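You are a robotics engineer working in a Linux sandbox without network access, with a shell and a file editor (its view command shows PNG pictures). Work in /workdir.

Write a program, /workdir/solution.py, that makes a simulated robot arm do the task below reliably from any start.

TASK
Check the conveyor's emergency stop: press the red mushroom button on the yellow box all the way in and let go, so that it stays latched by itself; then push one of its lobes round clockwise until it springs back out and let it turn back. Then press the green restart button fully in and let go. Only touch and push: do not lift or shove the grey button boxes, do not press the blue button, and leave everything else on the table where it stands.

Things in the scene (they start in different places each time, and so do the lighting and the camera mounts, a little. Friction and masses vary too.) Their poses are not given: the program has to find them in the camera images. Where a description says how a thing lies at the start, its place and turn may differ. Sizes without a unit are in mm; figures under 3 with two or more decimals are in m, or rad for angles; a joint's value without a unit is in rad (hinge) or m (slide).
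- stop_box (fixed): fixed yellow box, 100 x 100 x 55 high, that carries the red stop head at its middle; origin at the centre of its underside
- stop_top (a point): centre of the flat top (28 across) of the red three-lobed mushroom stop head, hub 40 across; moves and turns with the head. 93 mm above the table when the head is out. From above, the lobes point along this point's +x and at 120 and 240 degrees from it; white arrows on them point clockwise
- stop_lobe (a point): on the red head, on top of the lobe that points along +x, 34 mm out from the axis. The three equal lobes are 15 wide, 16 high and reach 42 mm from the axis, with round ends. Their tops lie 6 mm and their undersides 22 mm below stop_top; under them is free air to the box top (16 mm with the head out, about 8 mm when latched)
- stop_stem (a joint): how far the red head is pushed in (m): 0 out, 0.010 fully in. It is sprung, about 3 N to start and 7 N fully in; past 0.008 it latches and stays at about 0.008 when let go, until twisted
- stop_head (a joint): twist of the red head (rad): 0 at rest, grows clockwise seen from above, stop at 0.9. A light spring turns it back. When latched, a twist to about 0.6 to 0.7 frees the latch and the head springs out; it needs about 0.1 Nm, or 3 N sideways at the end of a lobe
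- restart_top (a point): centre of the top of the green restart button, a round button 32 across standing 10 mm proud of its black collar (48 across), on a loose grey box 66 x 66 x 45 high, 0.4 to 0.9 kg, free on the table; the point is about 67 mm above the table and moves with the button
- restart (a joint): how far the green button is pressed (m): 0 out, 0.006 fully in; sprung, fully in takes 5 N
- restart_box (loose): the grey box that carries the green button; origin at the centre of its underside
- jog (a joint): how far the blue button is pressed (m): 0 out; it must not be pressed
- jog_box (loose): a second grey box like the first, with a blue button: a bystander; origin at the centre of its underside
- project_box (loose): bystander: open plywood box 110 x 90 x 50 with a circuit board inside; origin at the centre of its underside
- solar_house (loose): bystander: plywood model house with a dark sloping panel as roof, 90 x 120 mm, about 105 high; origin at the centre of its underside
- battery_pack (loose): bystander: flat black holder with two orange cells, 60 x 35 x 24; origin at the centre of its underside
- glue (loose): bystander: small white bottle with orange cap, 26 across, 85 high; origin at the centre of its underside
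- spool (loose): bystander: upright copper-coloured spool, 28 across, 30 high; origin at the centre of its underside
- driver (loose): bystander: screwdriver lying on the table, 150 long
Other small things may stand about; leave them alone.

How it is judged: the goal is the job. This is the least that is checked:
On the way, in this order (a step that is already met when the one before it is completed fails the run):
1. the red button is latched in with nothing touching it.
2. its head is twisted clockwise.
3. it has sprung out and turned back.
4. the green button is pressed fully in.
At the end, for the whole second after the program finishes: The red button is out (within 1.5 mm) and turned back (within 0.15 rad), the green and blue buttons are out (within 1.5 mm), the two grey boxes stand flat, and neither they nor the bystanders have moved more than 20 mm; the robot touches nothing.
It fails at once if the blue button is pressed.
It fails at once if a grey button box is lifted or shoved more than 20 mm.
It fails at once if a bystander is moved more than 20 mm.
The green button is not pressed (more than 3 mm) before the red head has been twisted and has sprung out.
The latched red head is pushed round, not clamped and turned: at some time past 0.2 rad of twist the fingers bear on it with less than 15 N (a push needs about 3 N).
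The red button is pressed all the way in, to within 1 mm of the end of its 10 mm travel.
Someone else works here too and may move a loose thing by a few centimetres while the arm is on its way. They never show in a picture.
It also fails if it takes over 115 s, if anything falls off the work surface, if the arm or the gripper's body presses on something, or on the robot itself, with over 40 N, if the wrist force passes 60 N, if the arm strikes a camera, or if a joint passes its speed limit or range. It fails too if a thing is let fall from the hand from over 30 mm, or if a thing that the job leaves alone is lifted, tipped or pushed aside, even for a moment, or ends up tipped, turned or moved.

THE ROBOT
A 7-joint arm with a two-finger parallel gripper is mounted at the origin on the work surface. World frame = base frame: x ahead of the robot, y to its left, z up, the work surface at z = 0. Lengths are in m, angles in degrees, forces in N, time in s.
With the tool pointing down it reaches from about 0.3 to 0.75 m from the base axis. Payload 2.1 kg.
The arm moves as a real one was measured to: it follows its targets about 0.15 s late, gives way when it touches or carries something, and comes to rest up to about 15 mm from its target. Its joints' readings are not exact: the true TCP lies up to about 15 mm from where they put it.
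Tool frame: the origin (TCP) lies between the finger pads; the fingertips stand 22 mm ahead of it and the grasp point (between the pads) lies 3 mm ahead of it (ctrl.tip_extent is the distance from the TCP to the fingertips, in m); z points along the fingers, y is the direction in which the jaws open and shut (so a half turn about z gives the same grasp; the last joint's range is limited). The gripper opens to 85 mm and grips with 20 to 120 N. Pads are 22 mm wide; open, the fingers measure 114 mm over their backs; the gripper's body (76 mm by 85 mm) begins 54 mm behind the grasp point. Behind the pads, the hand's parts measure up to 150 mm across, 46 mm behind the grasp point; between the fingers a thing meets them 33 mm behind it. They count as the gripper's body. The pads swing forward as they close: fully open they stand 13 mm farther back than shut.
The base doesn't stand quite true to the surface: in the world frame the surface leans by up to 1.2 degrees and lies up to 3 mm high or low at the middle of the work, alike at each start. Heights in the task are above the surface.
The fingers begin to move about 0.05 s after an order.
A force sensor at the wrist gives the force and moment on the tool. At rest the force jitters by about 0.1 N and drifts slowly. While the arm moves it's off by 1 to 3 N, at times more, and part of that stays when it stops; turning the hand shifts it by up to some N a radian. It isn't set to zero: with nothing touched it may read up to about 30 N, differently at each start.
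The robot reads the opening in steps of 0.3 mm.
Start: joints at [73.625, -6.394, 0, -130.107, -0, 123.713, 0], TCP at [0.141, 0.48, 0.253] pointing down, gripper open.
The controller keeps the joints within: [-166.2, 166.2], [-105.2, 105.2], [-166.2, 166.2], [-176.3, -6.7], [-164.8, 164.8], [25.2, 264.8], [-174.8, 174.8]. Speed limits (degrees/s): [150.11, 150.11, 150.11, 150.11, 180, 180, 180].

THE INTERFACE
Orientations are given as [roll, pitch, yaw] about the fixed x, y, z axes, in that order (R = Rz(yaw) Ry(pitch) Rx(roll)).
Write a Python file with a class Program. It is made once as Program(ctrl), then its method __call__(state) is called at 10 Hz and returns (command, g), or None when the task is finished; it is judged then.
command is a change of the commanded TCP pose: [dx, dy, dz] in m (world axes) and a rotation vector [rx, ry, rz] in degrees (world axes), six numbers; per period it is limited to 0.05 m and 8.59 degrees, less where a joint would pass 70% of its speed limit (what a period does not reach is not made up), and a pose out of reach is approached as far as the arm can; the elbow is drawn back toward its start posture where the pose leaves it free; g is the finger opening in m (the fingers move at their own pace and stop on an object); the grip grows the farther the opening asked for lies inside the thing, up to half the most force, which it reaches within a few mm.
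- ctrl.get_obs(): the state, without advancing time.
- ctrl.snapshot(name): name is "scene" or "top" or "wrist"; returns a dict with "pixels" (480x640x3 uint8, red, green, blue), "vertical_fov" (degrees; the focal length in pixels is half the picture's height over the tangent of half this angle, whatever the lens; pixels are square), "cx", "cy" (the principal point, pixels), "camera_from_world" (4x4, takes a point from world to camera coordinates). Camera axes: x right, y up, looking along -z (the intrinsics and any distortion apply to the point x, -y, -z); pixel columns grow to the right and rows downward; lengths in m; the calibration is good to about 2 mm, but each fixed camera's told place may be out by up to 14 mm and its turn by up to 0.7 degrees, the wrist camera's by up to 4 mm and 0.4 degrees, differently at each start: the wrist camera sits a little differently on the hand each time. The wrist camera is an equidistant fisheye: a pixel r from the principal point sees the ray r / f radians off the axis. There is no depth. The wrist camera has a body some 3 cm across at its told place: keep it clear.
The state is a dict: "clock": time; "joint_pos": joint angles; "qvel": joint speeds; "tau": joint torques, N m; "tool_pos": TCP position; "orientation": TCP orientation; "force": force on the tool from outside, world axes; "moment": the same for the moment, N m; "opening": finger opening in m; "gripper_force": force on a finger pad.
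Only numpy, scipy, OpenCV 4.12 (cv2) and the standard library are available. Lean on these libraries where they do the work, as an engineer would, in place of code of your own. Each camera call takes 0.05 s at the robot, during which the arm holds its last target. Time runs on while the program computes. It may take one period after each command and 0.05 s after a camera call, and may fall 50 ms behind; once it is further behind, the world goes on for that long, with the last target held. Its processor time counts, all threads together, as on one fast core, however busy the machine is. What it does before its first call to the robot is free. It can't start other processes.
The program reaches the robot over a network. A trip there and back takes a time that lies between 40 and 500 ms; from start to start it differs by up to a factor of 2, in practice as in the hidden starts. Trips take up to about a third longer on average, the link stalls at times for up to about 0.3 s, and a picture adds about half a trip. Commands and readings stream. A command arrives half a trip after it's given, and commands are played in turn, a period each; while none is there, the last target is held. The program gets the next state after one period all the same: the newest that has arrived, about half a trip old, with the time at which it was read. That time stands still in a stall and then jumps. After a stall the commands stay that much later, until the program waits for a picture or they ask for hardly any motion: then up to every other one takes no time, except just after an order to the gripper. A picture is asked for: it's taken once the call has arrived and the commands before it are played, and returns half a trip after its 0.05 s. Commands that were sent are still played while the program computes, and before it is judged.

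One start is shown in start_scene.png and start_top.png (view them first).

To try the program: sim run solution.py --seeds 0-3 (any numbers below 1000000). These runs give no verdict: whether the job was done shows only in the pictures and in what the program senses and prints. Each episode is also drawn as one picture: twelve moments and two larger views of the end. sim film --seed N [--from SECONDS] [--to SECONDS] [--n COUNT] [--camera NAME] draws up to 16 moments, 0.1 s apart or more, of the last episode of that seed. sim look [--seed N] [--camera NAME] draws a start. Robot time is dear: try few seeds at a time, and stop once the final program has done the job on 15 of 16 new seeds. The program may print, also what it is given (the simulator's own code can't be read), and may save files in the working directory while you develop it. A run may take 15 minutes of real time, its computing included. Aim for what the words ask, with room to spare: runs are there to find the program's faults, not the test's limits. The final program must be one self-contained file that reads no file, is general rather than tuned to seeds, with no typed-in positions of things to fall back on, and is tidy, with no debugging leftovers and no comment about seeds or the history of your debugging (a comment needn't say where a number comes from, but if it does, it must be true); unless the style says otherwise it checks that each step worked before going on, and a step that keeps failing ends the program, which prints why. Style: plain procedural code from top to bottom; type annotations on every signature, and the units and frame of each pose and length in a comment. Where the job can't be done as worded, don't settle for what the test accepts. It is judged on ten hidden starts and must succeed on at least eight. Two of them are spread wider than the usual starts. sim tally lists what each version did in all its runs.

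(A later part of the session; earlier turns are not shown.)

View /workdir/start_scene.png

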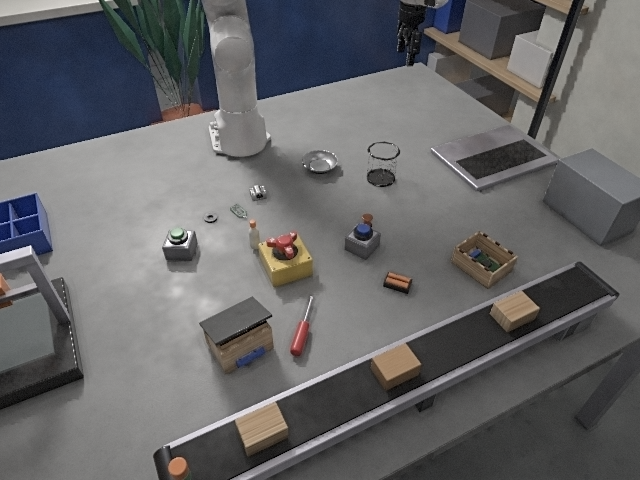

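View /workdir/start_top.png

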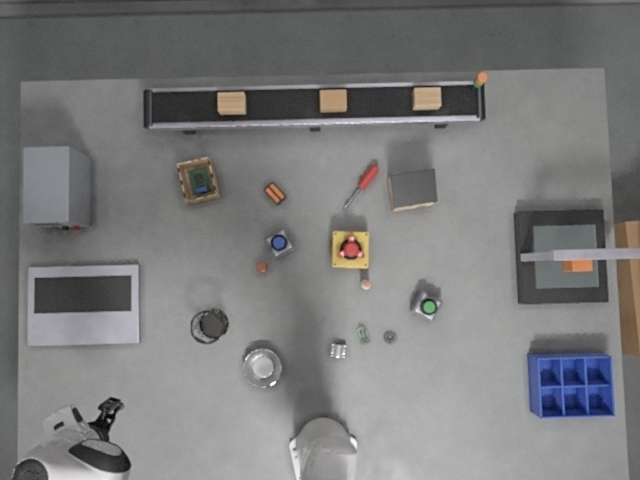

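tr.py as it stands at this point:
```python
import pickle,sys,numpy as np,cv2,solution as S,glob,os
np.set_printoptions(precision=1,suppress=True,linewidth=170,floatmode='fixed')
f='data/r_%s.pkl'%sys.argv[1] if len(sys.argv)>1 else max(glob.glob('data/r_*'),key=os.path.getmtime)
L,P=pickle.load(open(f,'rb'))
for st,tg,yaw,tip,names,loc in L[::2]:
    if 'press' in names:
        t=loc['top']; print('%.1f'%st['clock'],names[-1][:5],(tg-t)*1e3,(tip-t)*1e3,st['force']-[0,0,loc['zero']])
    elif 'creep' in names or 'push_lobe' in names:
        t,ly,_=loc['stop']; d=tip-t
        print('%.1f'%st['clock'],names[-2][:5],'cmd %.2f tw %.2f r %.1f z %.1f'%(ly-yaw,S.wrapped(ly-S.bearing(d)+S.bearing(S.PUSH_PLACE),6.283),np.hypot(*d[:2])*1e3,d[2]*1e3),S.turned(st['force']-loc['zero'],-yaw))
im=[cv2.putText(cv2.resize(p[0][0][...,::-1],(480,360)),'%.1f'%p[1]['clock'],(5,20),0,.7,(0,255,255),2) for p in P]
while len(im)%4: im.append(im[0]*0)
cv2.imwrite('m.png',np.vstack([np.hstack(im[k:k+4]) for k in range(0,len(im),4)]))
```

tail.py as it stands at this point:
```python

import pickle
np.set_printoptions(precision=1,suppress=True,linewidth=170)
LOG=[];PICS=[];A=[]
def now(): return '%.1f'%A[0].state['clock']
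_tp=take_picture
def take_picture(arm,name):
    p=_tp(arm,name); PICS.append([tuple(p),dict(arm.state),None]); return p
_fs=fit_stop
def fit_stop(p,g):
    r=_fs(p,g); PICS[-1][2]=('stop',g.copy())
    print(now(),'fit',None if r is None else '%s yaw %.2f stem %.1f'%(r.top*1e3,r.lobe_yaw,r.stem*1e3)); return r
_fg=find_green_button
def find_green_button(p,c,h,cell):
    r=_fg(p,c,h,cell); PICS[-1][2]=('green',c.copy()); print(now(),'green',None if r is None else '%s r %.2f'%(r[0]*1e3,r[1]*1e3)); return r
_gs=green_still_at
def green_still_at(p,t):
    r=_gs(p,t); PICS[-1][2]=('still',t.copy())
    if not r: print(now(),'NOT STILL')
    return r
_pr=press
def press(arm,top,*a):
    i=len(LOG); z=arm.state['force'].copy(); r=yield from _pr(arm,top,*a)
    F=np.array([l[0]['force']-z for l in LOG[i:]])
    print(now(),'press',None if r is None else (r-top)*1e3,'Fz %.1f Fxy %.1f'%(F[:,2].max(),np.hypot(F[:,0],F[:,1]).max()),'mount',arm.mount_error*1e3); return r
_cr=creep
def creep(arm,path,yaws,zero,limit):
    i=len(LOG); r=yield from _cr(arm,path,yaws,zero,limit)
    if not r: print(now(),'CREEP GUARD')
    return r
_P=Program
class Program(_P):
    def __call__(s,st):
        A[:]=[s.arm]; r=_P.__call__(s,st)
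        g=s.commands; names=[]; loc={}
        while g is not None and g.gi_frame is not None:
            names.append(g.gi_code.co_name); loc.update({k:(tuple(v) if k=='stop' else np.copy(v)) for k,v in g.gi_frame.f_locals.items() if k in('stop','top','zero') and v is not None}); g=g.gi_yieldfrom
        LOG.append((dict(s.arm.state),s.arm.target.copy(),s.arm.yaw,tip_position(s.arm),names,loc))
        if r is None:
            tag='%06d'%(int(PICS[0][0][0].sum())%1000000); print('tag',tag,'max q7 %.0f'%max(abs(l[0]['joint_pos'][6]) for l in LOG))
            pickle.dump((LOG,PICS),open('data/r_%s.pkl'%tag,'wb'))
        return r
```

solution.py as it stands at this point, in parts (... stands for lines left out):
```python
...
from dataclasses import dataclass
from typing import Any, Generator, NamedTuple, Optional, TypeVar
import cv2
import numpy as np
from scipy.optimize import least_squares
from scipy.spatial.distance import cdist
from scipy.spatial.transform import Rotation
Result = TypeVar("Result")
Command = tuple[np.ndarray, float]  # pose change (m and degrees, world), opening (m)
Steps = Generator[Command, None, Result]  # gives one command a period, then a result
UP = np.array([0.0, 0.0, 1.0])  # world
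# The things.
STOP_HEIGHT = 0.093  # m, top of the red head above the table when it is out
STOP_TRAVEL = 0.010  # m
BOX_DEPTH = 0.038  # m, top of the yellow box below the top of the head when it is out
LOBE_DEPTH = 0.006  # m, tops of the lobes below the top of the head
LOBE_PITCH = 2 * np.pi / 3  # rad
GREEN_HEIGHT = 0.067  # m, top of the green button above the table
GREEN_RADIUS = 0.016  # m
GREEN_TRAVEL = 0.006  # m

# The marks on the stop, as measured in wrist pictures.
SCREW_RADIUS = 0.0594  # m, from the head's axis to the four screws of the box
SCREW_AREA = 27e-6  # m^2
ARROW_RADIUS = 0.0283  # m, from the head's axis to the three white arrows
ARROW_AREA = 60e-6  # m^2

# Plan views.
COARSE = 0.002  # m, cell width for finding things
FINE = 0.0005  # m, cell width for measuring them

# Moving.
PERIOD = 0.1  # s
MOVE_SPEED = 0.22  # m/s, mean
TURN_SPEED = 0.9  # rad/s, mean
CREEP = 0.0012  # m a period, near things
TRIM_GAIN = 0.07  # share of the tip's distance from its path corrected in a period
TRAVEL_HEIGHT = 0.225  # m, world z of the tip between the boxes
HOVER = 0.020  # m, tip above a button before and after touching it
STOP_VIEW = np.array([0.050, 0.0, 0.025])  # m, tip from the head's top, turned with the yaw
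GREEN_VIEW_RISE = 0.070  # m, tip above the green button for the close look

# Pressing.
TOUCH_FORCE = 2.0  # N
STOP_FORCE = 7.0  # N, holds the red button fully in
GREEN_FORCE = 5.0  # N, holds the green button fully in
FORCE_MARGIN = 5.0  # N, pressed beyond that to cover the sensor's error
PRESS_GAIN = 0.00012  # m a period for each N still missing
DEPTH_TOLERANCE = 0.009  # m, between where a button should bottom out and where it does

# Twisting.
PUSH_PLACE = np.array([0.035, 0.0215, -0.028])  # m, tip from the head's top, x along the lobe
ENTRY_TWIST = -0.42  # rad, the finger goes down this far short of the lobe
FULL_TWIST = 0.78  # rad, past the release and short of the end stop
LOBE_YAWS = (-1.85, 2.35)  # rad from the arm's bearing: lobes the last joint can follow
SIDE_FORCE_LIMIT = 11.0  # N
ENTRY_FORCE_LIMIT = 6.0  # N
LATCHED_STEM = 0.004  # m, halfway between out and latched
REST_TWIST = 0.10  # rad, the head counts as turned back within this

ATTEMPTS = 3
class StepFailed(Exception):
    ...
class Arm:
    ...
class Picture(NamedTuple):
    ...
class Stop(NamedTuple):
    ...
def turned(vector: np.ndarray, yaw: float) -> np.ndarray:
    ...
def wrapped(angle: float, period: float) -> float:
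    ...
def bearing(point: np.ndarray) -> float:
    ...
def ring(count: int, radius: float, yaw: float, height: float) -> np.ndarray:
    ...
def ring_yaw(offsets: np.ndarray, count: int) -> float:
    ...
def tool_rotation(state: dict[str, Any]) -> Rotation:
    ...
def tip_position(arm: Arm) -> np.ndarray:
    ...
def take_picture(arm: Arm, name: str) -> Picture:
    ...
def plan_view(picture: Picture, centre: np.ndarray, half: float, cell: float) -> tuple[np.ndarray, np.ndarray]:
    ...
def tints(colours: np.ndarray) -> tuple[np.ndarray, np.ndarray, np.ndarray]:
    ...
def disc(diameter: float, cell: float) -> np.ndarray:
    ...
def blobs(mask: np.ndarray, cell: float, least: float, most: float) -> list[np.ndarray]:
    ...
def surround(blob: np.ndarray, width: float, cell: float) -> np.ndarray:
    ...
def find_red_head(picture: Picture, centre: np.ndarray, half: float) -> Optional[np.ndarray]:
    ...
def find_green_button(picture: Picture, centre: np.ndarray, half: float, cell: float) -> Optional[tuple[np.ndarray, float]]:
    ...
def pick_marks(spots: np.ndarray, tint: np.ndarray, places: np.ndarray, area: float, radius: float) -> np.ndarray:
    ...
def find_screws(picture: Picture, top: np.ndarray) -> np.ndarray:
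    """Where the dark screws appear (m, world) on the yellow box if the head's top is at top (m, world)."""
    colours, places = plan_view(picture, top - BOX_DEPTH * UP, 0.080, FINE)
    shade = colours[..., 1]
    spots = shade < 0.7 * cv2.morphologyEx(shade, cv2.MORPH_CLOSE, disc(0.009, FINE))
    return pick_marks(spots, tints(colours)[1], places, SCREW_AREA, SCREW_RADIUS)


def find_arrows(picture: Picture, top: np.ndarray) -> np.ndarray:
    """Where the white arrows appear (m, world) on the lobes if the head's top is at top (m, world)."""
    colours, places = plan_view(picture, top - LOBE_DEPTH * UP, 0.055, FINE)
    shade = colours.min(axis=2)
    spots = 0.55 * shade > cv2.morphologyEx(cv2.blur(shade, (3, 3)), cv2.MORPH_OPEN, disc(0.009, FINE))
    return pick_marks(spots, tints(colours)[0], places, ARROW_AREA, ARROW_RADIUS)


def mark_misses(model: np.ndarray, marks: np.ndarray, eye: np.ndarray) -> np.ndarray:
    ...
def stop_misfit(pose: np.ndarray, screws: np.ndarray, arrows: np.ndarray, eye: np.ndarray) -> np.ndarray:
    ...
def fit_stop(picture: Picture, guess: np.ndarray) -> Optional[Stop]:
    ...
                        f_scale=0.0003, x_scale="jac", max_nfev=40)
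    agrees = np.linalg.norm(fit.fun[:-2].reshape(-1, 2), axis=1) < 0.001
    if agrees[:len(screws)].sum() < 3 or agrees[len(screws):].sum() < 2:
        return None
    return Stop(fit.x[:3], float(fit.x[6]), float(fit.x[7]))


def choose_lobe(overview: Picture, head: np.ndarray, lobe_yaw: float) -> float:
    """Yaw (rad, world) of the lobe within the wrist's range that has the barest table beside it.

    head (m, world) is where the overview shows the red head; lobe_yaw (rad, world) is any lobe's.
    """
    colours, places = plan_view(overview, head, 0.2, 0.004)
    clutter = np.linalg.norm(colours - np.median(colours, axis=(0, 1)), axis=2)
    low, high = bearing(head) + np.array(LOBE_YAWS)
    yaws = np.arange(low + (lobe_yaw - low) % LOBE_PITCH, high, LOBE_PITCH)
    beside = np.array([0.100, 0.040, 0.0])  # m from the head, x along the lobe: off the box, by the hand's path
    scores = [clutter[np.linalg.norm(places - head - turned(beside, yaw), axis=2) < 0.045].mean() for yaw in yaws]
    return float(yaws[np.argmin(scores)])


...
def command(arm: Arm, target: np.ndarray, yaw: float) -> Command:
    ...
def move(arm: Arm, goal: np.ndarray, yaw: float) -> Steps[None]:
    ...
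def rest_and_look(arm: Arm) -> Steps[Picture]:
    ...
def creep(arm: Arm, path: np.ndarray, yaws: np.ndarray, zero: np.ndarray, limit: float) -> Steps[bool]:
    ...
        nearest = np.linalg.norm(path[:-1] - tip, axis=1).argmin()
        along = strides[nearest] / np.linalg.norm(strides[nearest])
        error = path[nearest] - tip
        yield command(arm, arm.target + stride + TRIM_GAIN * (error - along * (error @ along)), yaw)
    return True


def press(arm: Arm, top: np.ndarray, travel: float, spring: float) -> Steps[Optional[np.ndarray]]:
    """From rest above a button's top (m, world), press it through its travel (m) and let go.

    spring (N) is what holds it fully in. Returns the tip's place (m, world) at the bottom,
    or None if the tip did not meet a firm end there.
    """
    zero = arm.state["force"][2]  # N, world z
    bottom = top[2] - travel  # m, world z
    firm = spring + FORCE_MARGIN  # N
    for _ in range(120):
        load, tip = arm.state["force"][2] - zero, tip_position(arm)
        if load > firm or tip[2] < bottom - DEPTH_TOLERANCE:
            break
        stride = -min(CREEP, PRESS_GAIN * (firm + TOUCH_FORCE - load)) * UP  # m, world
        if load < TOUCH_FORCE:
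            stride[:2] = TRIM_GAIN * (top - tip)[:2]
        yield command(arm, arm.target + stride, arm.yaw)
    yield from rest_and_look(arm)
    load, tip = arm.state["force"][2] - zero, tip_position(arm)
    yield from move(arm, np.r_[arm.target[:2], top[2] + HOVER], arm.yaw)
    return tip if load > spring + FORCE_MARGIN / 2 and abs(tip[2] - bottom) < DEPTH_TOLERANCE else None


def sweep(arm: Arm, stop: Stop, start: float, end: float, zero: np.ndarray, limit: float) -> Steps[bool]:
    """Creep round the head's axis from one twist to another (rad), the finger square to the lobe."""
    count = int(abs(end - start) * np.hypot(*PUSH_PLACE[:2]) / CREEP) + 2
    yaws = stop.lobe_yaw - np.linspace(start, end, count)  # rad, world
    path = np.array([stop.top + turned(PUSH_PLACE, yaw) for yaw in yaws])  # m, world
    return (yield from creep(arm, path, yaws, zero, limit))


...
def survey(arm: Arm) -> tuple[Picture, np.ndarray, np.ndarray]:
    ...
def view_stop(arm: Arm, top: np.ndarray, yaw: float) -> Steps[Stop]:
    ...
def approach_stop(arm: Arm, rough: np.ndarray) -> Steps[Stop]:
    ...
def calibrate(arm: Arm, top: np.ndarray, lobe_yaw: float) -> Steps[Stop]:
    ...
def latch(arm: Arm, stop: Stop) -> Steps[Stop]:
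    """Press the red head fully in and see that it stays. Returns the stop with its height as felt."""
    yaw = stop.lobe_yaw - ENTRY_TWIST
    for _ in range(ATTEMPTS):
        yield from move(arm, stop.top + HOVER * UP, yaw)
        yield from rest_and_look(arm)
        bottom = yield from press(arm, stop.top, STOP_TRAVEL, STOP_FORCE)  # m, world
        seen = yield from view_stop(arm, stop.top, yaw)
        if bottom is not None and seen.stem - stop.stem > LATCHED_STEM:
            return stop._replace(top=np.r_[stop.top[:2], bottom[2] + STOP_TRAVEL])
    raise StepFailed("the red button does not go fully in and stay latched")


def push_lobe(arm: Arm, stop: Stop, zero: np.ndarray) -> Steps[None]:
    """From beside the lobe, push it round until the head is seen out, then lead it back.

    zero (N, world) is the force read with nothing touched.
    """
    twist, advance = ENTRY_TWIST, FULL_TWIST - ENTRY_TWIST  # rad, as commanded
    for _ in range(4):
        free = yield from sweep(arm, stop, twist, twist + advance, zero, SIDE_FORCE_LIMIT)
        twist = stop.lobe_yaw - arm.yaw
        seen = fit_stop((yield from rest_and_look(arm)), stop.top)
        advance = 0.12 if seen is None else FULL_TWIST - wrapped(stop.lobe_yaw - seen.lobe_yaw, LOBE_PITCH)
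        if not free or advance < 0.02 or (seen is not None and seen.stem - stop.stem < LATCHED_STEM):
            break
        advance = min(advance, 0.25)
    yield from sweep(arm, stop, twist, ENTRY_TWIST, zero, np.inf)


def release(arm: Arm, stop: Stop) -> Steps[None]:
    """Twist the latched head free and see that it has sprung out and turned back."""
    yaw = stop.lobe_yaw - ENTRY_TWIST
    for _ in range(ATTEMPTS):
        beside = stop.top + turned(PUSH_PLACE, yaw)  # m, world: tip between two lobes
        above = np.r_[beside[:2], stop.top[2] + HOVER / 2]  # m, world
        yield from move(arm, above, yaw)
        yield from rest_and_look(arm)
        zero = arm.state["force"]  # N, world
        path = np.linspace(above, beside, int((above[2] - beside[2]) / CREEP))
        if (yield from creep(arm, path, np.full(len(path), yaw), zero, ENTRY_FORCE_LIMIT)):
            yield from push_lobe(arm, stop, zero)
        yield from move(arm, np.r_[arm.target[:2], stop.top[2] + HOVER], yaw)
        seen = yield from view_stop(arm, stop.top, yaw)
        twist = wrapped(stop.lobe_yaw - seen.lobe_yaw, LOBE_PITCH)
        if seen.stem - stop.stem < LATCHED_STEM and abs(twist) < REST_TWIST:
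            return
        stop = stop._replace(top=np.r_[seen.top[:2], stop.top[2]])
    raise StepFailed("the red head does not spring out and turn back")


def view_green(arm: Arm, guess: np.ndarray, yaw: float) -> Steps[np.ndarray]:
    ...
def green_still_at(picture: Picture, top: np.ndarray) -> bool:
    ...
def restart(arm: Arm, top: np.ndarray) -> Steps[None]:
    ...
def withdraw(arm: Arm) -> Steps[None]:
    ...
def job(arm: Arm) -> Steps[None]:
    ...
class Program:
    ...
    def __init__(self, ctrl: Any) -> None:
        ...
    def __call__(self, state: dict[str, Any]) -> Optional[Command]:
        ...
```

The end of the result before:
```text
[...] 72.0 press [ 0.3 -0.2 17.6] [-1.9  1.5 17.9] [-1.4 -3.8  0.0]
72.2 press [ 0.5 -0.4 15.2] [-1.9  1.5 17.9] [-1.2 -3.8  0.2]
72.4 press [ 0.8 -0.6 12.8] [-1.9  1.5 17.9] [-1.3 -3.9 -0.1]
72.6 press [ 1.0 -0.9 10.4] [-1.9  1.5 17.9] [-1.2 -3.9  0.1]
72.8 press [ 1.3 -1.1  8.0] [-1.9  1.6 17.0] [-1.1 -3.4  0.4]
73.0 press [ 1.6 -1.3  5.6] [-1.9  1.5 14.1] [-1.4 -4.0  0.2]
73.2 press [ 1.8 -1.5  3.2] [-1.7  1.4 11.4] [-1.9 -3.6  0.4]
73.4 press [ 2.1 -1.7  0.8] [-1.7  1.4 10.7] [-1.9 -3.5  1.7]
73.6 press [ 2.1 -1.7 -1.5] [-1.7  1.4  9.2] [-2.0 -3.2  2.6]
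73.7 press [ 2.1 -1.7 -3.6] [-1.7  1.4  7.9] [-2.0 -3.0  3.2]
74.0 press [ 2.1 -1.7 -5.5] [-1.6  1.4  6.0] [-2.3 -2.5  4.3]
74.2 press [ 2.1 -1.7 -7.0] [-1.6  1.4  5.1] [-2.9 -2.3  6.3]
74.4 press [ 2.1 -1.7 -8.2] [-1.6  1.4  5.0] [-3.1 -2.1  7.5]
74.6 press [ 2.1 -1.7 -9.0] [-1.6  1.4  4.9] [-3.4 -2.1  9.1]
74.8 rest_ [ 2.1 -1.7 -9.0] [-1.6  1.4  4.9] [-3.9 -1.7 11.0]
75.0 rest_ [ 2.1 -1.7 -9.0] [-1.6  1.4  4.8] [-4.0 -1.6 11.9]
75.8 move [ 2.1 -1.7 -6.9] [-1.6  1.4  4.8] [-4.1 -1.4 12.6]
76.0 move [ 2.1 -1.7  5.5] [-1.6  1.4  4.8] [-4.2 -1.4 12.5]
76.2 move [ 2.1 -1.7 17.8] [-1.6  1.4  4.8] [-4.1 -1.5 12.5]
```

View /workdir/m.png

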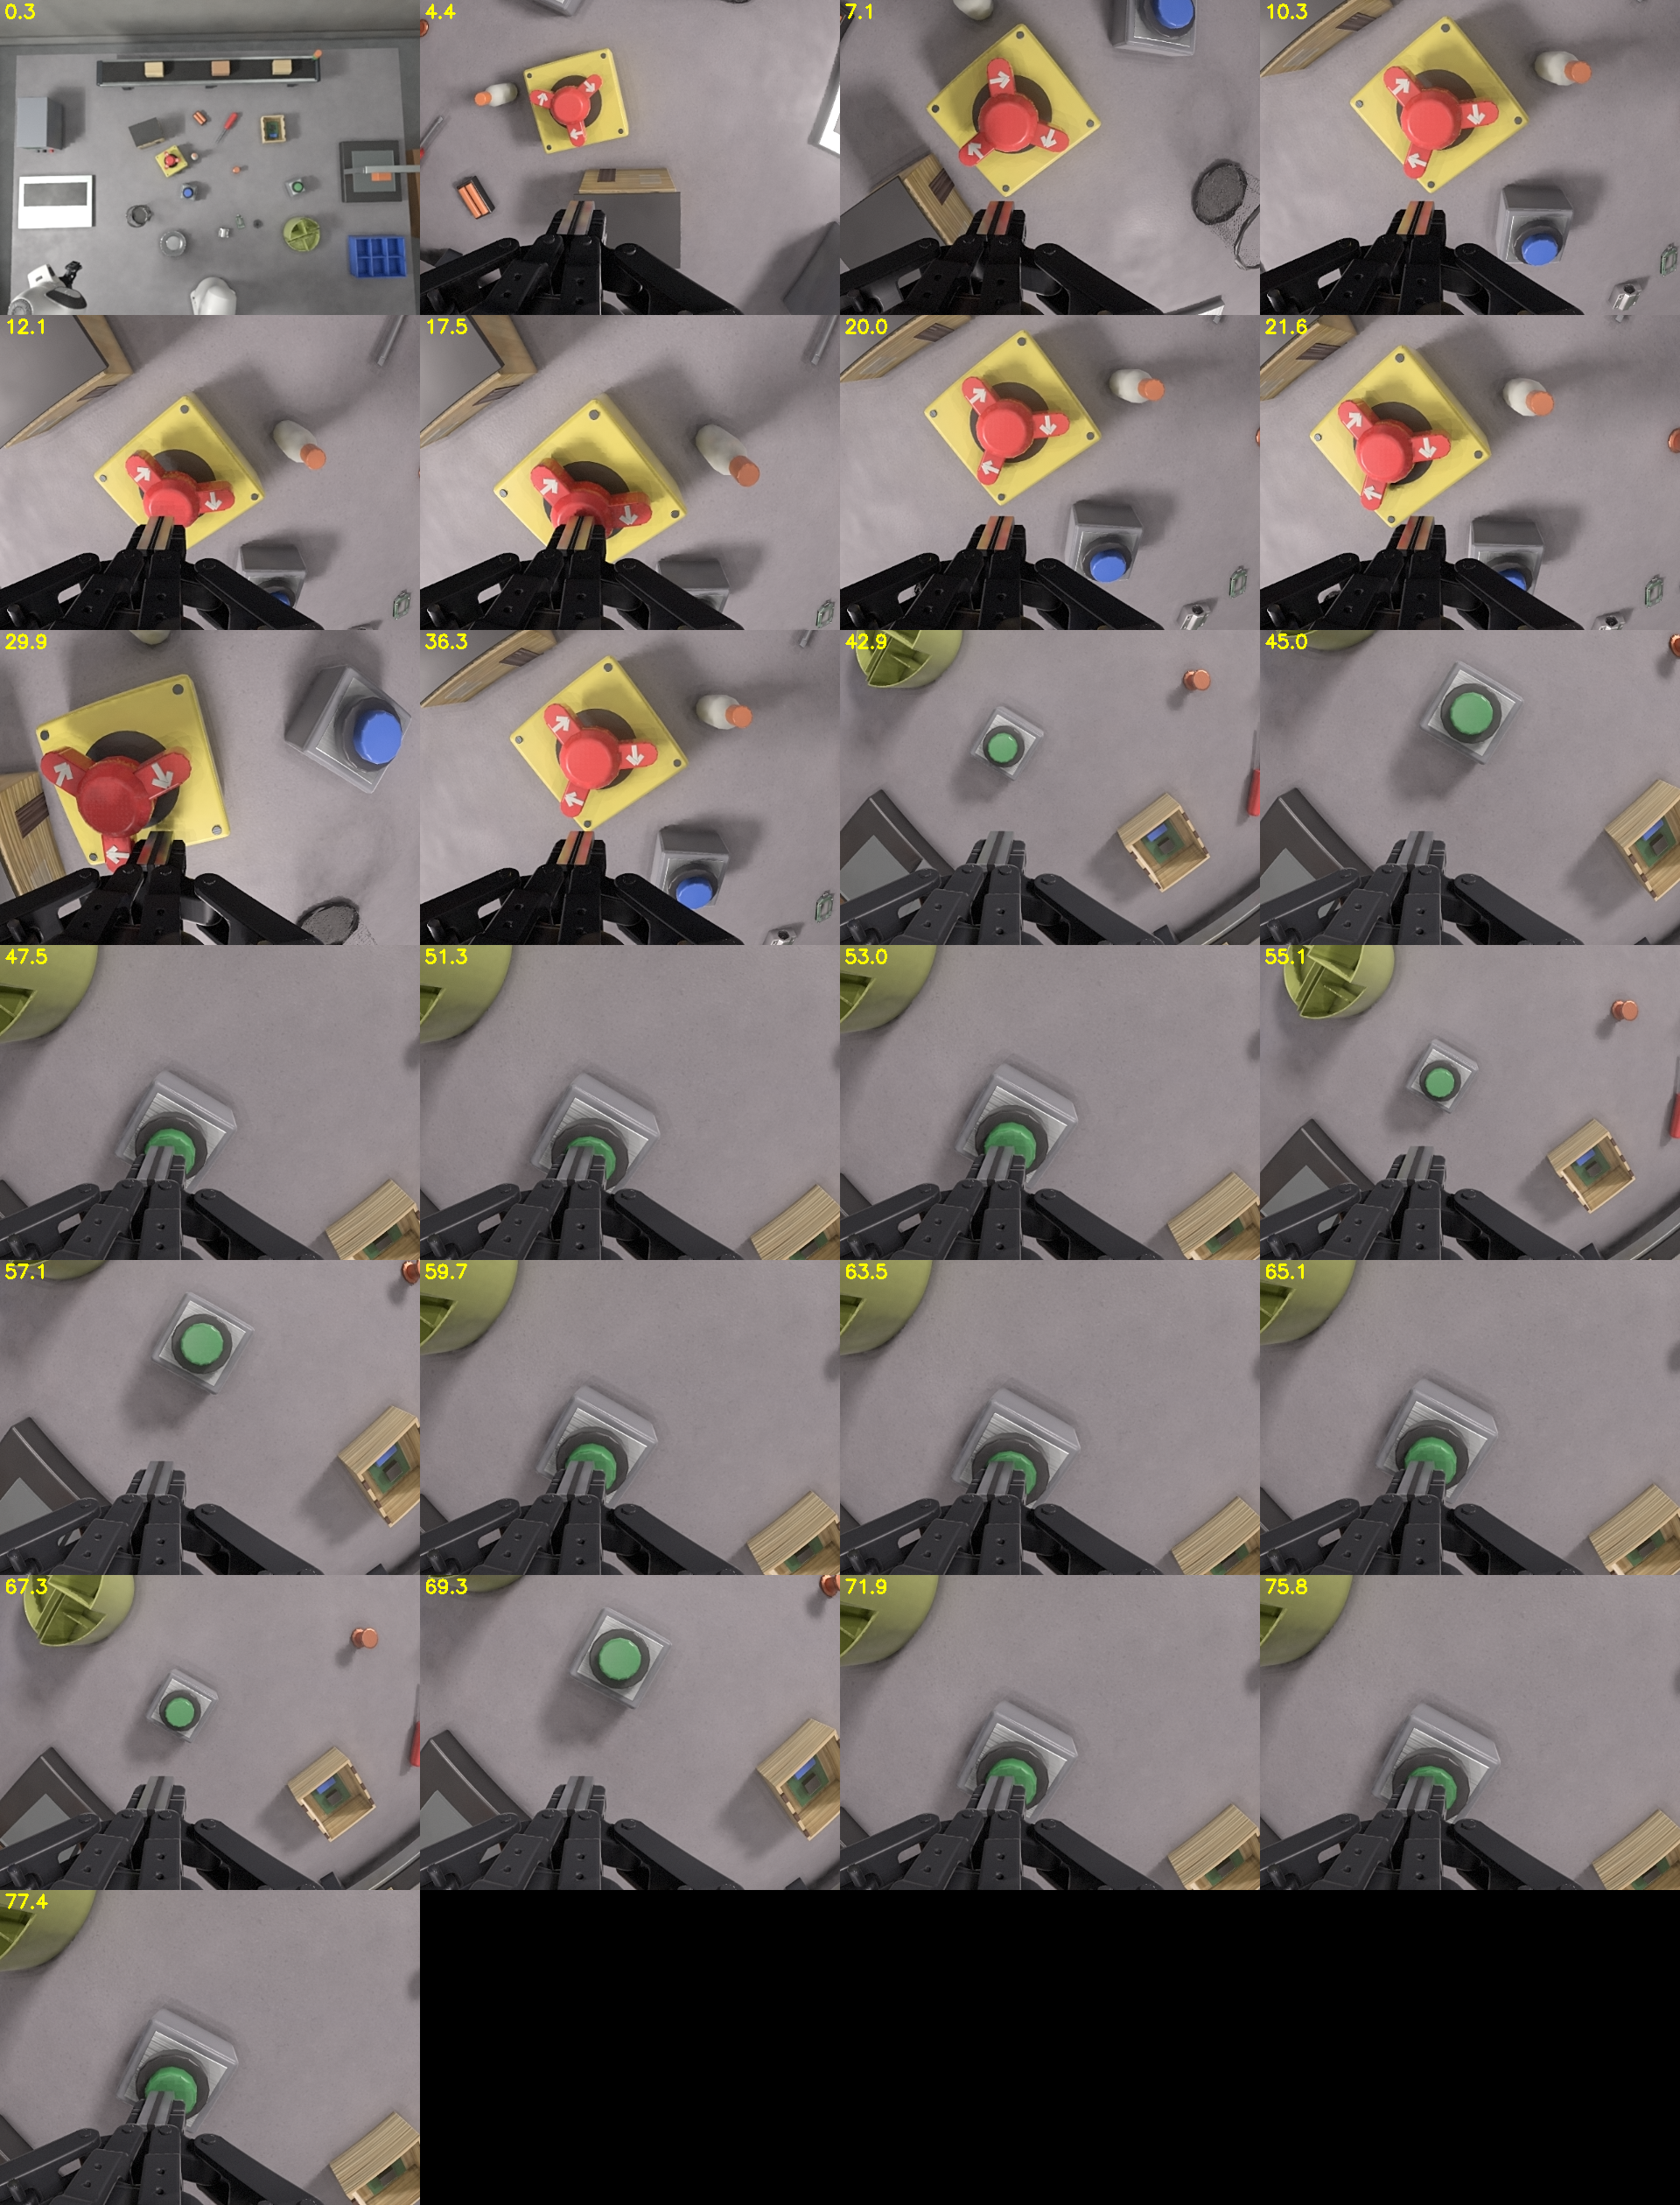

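```bash
cd /workdir; python3 - <<'E'
s=open('solution.py').read()
def rep(a,b):
    global s
    assert s.count(a)==1,a
    s=s.replace(a,b)
def between(a,b,new):
    global s
    i=s.index(a); j=s.index(b,i); s=s[:i]+new+s[j:]
between('def press(','def sweep','''def press(arm: Arm, top: np.ndarray, travel: float, spring: float) -> Steps[Optional[np.ndarray]]:
    """From rest above a button's top (m, world), press it through its travel (m) and let go.

    spring (N) is what holds it fully in. Returns the tip's place (m, world) at the bottom,
    or None unless the button first gave way and then came to a firm end.
    """
    zero = arm.state["force"][2]  # N, world z
    firm = spring + FORCE_MARGIN  # N
    touch = top[2]  # m, world z at which the tip was last free
    for _ in range(120):
        load, tip = arm.state["force"][2] - zero, tip_position(arm)
        if load > firm or tip[2] < top[2] - travel - OVERTRAVEL:
            break
        stride = -min(CREEP, PRESS_GAIN * (firm + TOUCH_FORCE - load)) * UP  # m, world
        if load < TOUCH_FORCE:
            touch = tip[2]
            stride[:2] = TRIM_GAIN * (top - tip)[:2]
        yield command(arm, arm.target + stride, arm.yaw)
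    yield from rest_and_look(arm)
    load, tip = arm.state["force"][2] - zero, tip_position(arm)
    yield command(arm, arm.target - turned(LIFT_DRIFT, bearing(top)), arm.yaw)
    yield from move(arm, np.r_[arm.target[:2], max(top[2], tip[2] + travel) + HOVER], arm.yaw)
    return tip if load > spring + FORCE_MARGIN / 2 and touch - tip[2] > travel / 2 else None


''')
rep("DEPTH_TOLERANCE = 0.009  # m, between where a button should bottom out and where it does\n",
"OVERTRAVEL = 0.012  # m, a press gives up this far below where the button should bottom out\nLIFT_DRIFT = np.array([0.005, 0.0, 0.0])  # m, x away from the base: the tip's drift as it starts to rise\n")
between("    twist, advance = ENTRY_TWIST","def release",'''    for twist in PUSH_TWISTS:
        free = yield from sweep(arm, stop, twist, zero, SIDE_FORCE_LIMIT)
        seen = fit_stop((yield from rest_and_look(arm)), stop.top)
        if not free or (seen is not None and (not is_latched(seen, stop) or twist_of(seen, stop) > FREE_TWIST)):
            break
    yield from sweep(arm, stop, ENTRY_TWIST, zero, np.inf)


''')
between("def sweep","    path = np.array([stop.top",'''def sweep(arm: Arm, stop: Stop, twist: float, zero: np.ndarray, limit: float) -> Steps[bool]:
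    """Creep round the head's axis to this twist (rad), the finger square to the lobe.

    zero (N, world), limit (N) and the result are as for creep.
    """
    end = stop.lobe_yaw - twist  # rad, world
    count = int(abs(end - arm.yaw) * np.hypot(*PUSH_PLACE[:2]) / CREEP) + 1
    yaws = np.linspace(arm.yaw, end, count)  # rad, world
''')
rep("FULL_TWIST = 0.78  # rad, past the release and short of the end stop\n","PUSH_TWISTS = (0.76, 0.88, 1.00)  # rad, the finger goes to each in turn until the head is free\nFREE_TWIST = 0.78  # rad, well past the release and short of the end stop\n")
rep("[0.035, 0.0215, -0.028]","[0.036, 0.0215, -0.0265]")
rep("def choose_lobe",'''def is_latched(seen: Stop, at_rest: Stop) -> bool:
    """Whether the head as seen stands in, compared with the head at rest."""
    return seen.stem - at_rest.stem > LATCHED_STEM


def twist_of(seen: Stop, at_rest: Stop) -> float:
    """Twist (rad) of the head as seen, compared with the head at rest."""
    return wrapped(at_rest.lobe_yaw - seen.lobe_yaw, LOBE_PITCH)


def choose_lobe''')
rep("seen.stem - stop.stem > LATCHED_STEM:","is_latched(seen, stop):")
rep('''        twist = wrapped(stop.lobe_yaw - seen.lobe_yaw, LOBE_PITCH)
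        if seen.stem - stop.stem < LATCHED_STEM and abs(twist) < REST_TWIST:''','''        if not is_latched(seen, stop) and abs(twist_of(seen, stop)) < REST_TWIST:''')
rep("GREEN_RADIUS = 0.016  # m\n","")
rep("# The marks on the stop, as measured in wrist pictures.","# Sizes measured in wrist pictures.")
rep("ARROW_AREA = 60e-6  # m^2\n","ARROW_AREA = 60e-6  # m^2\nGREEN_RADIUS = 0.0153  # m, the bright face of the green button\n")
rep('''    shade = colours[..., 1]
    spots = shade < 0.7 * cv2.morphologyEx(shade, cv2.MORPH_CLOSE, disc(0.009, FINE))
''','''    # A screw is darker than the box or, where it glints, less yellow.
    shades = np.dstack([colours[..., 1], cv2.subtract(colours[..., 1], colours[..., 2])])
    spots = np.any(shades < [0.7, 0.6] * cv2.morphologyEx(shades, cv2.MORPH_CLOSE, disc(0.009, FINE)), axis=2)
''')
rep("Where the dark screws","Where the screws")
open('solution.py','w').write(s)
E
cat > re.py.txt <<'E'
E
rm re.py.txt
cat > replay.py <<'E'
import pickle,sys,glob,numpy as np,cv2,solution as S,dbg
np.set_printoptions(precision=1,suppress=True,linewidth=170)
rows=[]
for f in (['data/r_%s.pkl'%t for t in sys.argv[1:]] or sorted(glob.glob('data/r_*'))):
    L,P=pickle.load(open(f,'rb')); o=[]
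    for p,st,k in P:
        p=S.Picture(*p)
        if k and k[0]=='stop':
            r=S.fit_stop(p,k[1]); o.append('%d/%d:%s'%(len(S.find_screws(p,k[1])),len(S.find_arrows(p,k[1])),r and '%.1f'%(r.stem*1e3)))
            if sys.argv[1:]: rows.append(cv2.resize(dbg.panel(p,k[1]),None,fx=.75,fy=.75))
    print(f,*o)
if rows:
    if len(rows)%2: rows.append(rows[0]*0)
    cv2.imwrite('m.png',np.vstack([np.hstack(rows[k:k+2]) for k in range(0,len(rows),2)]))
E
python3 replay.py 276246
```

View /workdir/m.png

```text
[15, 28, 15, 45, 115, 27, 30, 11, 22, 27, 28, 36, 28] 4 [58, 53, 62] 3 
[21, 18, 12, 27, 48, 40, 24, 21, 22, 24, 32, 24, 12, 28, 28] 4 [60, 56, 63] 3 
[26, 19, 13, 33, 30, 32, 10, 30, 70, 28, 460, 11, 90, 120, 30, 59, 10, 32] 4 [57, 55, 49] 3 
[19, 27, 15, 20, 14, 10, 15, 31, 10, 22, 29, 57, 303, 15, 152, 125, 30, 11, 12, 32, 18] 4 [52, 50, 46] 3 
[26, 128, 64, 29, 16, 12, 18, 36, 32, 17, 31] 4 [62, 65, 239, 76, 10, 62] 3 
[44, 27, 44, 14, 18, 32, 22, 22, 30, 723, 24, 30, 11, 19, 147, 152, 95, 32, 27] 4 [60, 55, 50] 3 
data/r_276246.pkl 4/3:2.3 4/3:1.1 4/3:0.7 4/3:8.5 4/3:0.2 4/3:0.8
```

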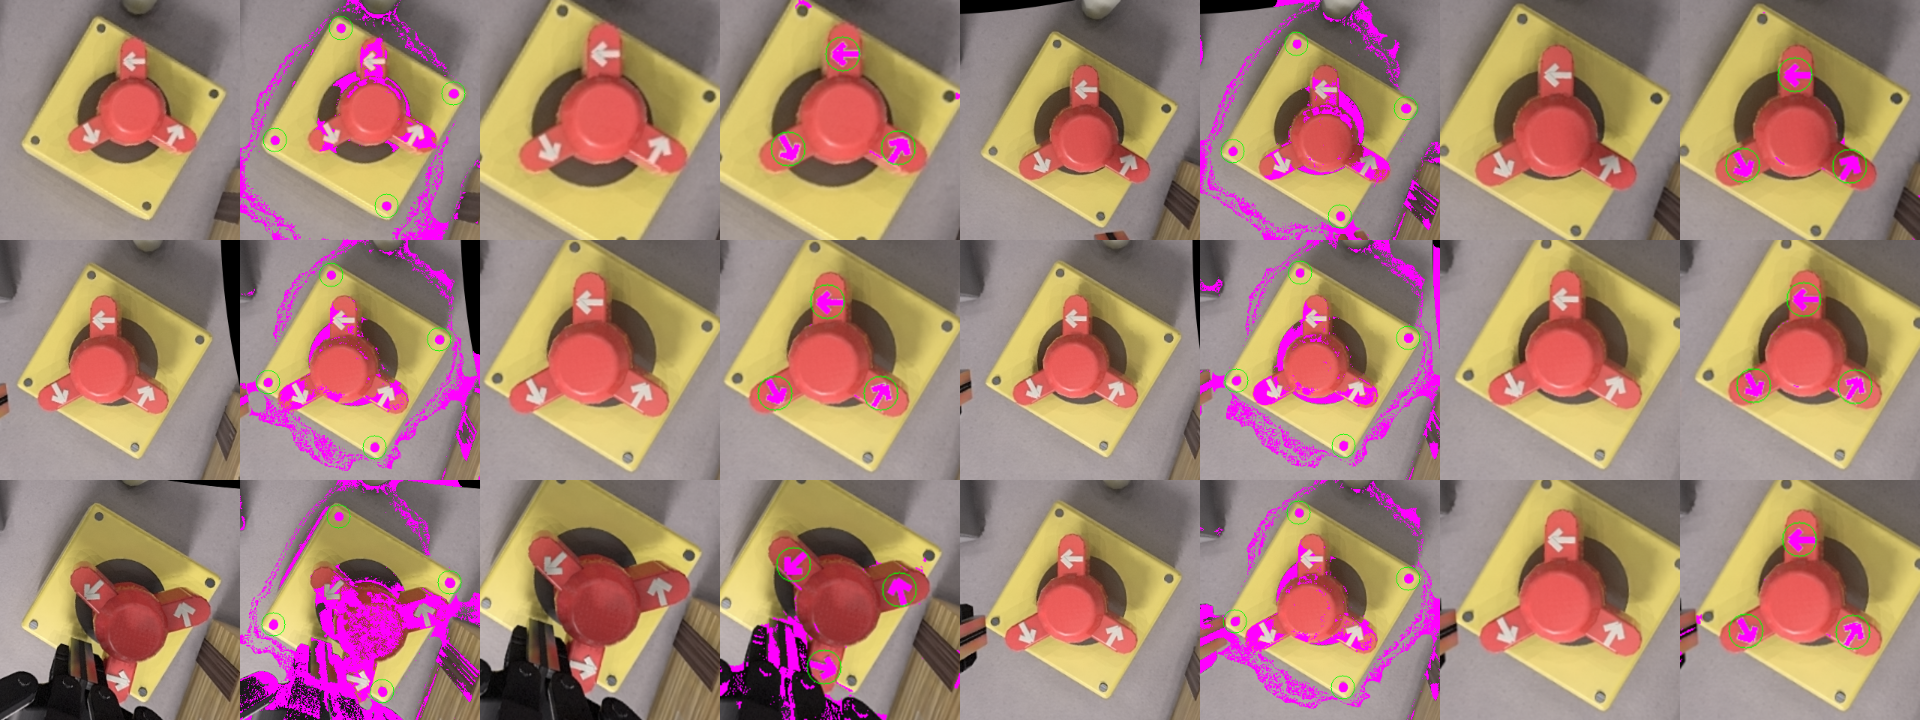

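```bash
cd /workdir; sed -i 's/spots = 0.55 \* shade/spots = 0.63 * shade/' solution.py; python3 replay.py
python3 - <<'E'
s=open('tail.py').read()
s=s.replace("_P=Program","""_rs=restart
def restart(arm,top):
    yield from _rs(arm,top)
    t=[p[2][1] for p in PICS if p[2] and p[2][0]=='still'][-1]
    yield from withdraw(arm); q=yield from view_green(arm,t,arm.yaw); print('green moved',(q-t)*1e3)
_P=Program""")
open('tail.py','w').write(s)
E
cat solution.py tail.py > dev.py; sim run dev.py --seeds 2-5
```

```text
data/r_276246.pkl 4/3:3.9 4/3:1.2 4/3:0.6 4/3:8.5 4/3:0.4 4/3:0.7
seed 2: ran (55.35 s, 0.12 s of it while the program computed)
  peaks (forces smoothed over 0.04 s; joint_speed as a share of its limit): {'wrist_N': 17.28, 'joint_speed': 0.44}
  printed:
    0.3 green [419.9 302.3  67. ] r 15.51
    4.7 fit [589.1  60.4 100. ] yaw -0.38 stem 2.8
    6.5 fit [587.5  64.7  99.5] yaw -0.35 stem 2.7
    9.7 fit [582.1  66.6 100.2] yaw -0.37 stem 1.2
    17.4 press [ -1.   -0.2 -11.2] Fz 14.5 Fxy 4.0 mount [-4.  -0.4  0. ]
    19.0 fit [583.5  63.2 100.3] yaw -0.36 stem 10.2
    28.4 fit [583.9  65.9 100.2] yaw 0.95 stem 0.8
    34.7 fit [583.9  63.5 100.1] yaw -0.37 stem 1.3
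    38.8 green [417.5 290.1  67. ] r 15.62
    40.6 green [415.4 291.1  73.1] r 15.08
    48.3 press [-0.7 -0.6 -4.8] Fz 16.0 Fxy 3.9 mount [-4.  -0.4  0. ]
    51.2 green [416.8 291.8  70. ] r 15.85
    53.0 green [416.3 291.7  80.2] r 14.54
    green moved [ 1.4  0.8 -0.8]
    Done: the stop latched and sprang out again, and restart was pressed.
    tag 510904 max q7 115
seed 3: ran (57.32 s, 0.13 s of it while the program computed)
  peaks (forces smoothed over 0.04 s; joint_speed as a share of its limit): {'wrist_N': 16.72, 'joint_speed': 0.32}
  printed:
    0.3 green [ 547.6 -291.8   67. ] r 15.53
    3.2 fit [383.7 314.7  99.4] yaw 0.23 stem 2.5
    5.3 fit [380.9 317.5  99.5] yaw 0.23 stem 1.6
    8.6 fit [379.  317.9 100. ] yaw 0.24 stem 0.8
    16.5 press [ -0.3  -0.2 -13.1] Fz 16.2 Fxy 4.4 mount [-1.1 -0.8  0. ]
    18.2 fit [379.5 316.9 100.1] yaw 0.24 stem 9.3
    27.8 fit [377.9 318.8  99.9] yaw -0.52 stem 0.8
    34.1 fit [379.2 317.2 100.1] yaw 0.24 stem 1.7
    40.2 green [ 543.  -294.1   67. ] r 15.54
    42.1 green [ 543.4 -291.    71.7] r 15.17
    49.9 press [-1.   0.7 -4.6] Fz 16.7 Fxy 3.5 mount [-1.1 -0.8  0. ]
    53.0 green [ 545.2 -293.7   69.8] r 15.75
    54.9 green [ 544.6 -291.9   78.1] r 14.71
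    green moved [ 1.5 -1.2 -0.1]
    Done: the stop latched and sprang out again, and restart was pressed.
    tag 280487 max q7 117
seed 4: ran (65.29 s, 0.18 s of it while the program computed)
  peaks (forces smoothed over 0.04 s; joint_speed as a share of its limit): {'wrist_N': 17.6, 'joint_speed': 0.3}
  printed:
    0.4 green [521.8 312.4  67. ] r 15.35
    5.3 fit [669.6  78.2  99.2] yaw -0.37 stem 1.7
    8.6 fit [668.9  82.8  99.5] yaw -0.38 stem 1.3
    11.9 fit None
    13.6 fit [668.4  80.   98.5] yaw -0.35 stem 2.0
    21.6 press [-3.  -0.1 -7.8] Fz 17.1 Fxy 3.7 mount [-1.1 -1.8  0. ]
    23.4 fit [667.2  82.6  98.2] yaw -0.36 stem 9.8
    33.3 fit None
    34.8 fit None
    36.4 fit [668.9  83.7  97.8] yaw 0.97 stem 0.4
    43.8 fit [667.4  82.3  98. ] yaw -0.35 stem 1.7
    47.6 green [538.4 301.9  67. ] r 15.69
    49.7 green [535.2 302.9  74.5] r 14.89
    57.5 press [-1.1 -0.8 -1.1] Fz 16.6 Fxy 3.9 mount [-1.1 -1.8  0. ]
    60.8 green [538.3 303.9  68.6] r 15.84
    62.8 green [536.9 303.7  78.7] r 14.54
    green moved [ 1.9  0.9 -1. ]
    Done: the stop latched and sprang out again, and restart was pressed.
    tag 861487 max q7 80
seed 5: ran (61.68 s, 0.13 s of it while the program computed)
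  peaks (forces smoothed over 0.04 s; joint_speed as a share of its limit): {'wrist_N': 19.05, 'joint_speed': 0.3}
  printed:
    0.5 green [642.7  25.8  67. ] r 15.18
    6.5 fit [ 562.1 -331.9   97.5] yaw -0.02 stem 2.6
    8.6 fit [ 563.3 -329.4   97.2] yaw -0.02 stem 1.3
    12.1 fit [ 565.1 -328.8   95.6] yaw -0.02 stem 1.1
    20.3 press [-2.8  2.  -8.2] Fz 19.5 Fxy 4.7 mount [1.3 0.5 0. ]
    22.2 fit [ 564.8 -330.1   95.5] yaw -0.02 stem 10.5
    32.2 fit [ 565.4 -329.2   95.6] yaw -0.65 stem 0.3
    39.0 fit [ 564.8 -330.3   95.1] yaw -0.02 stem 1.0
    43.5 green [648.4  11.4  67. ] r 15.57
    45.7 green [646.6  13.7  72.1] r 15.02
    53.6 press [-1.4 -0.2 -0.3] Fz 16.3 Fxy 3.9 mount [1.3 0.5 0. ]
    57.0 green [650.2  12.7  68.2] r 15.80
    59.1 green [648.6  13.7  77.6] r 14.69
    green moved [2.3 0.  0.6]
    Done: the stop latched and sprang out again, and restart was pressed.
    tag 942714 max q7 128
seed 2 drawn, picture: /workdir/pics/film_7_2.png
seed 3 drawn, picture: /workdir/pics/film_7_3.png
seed 4 drawn, picture: /workdir/pics/film_7_4.png
seed 5 drawn, picture: /workdir/pics/film_7_5.png
4 run
```

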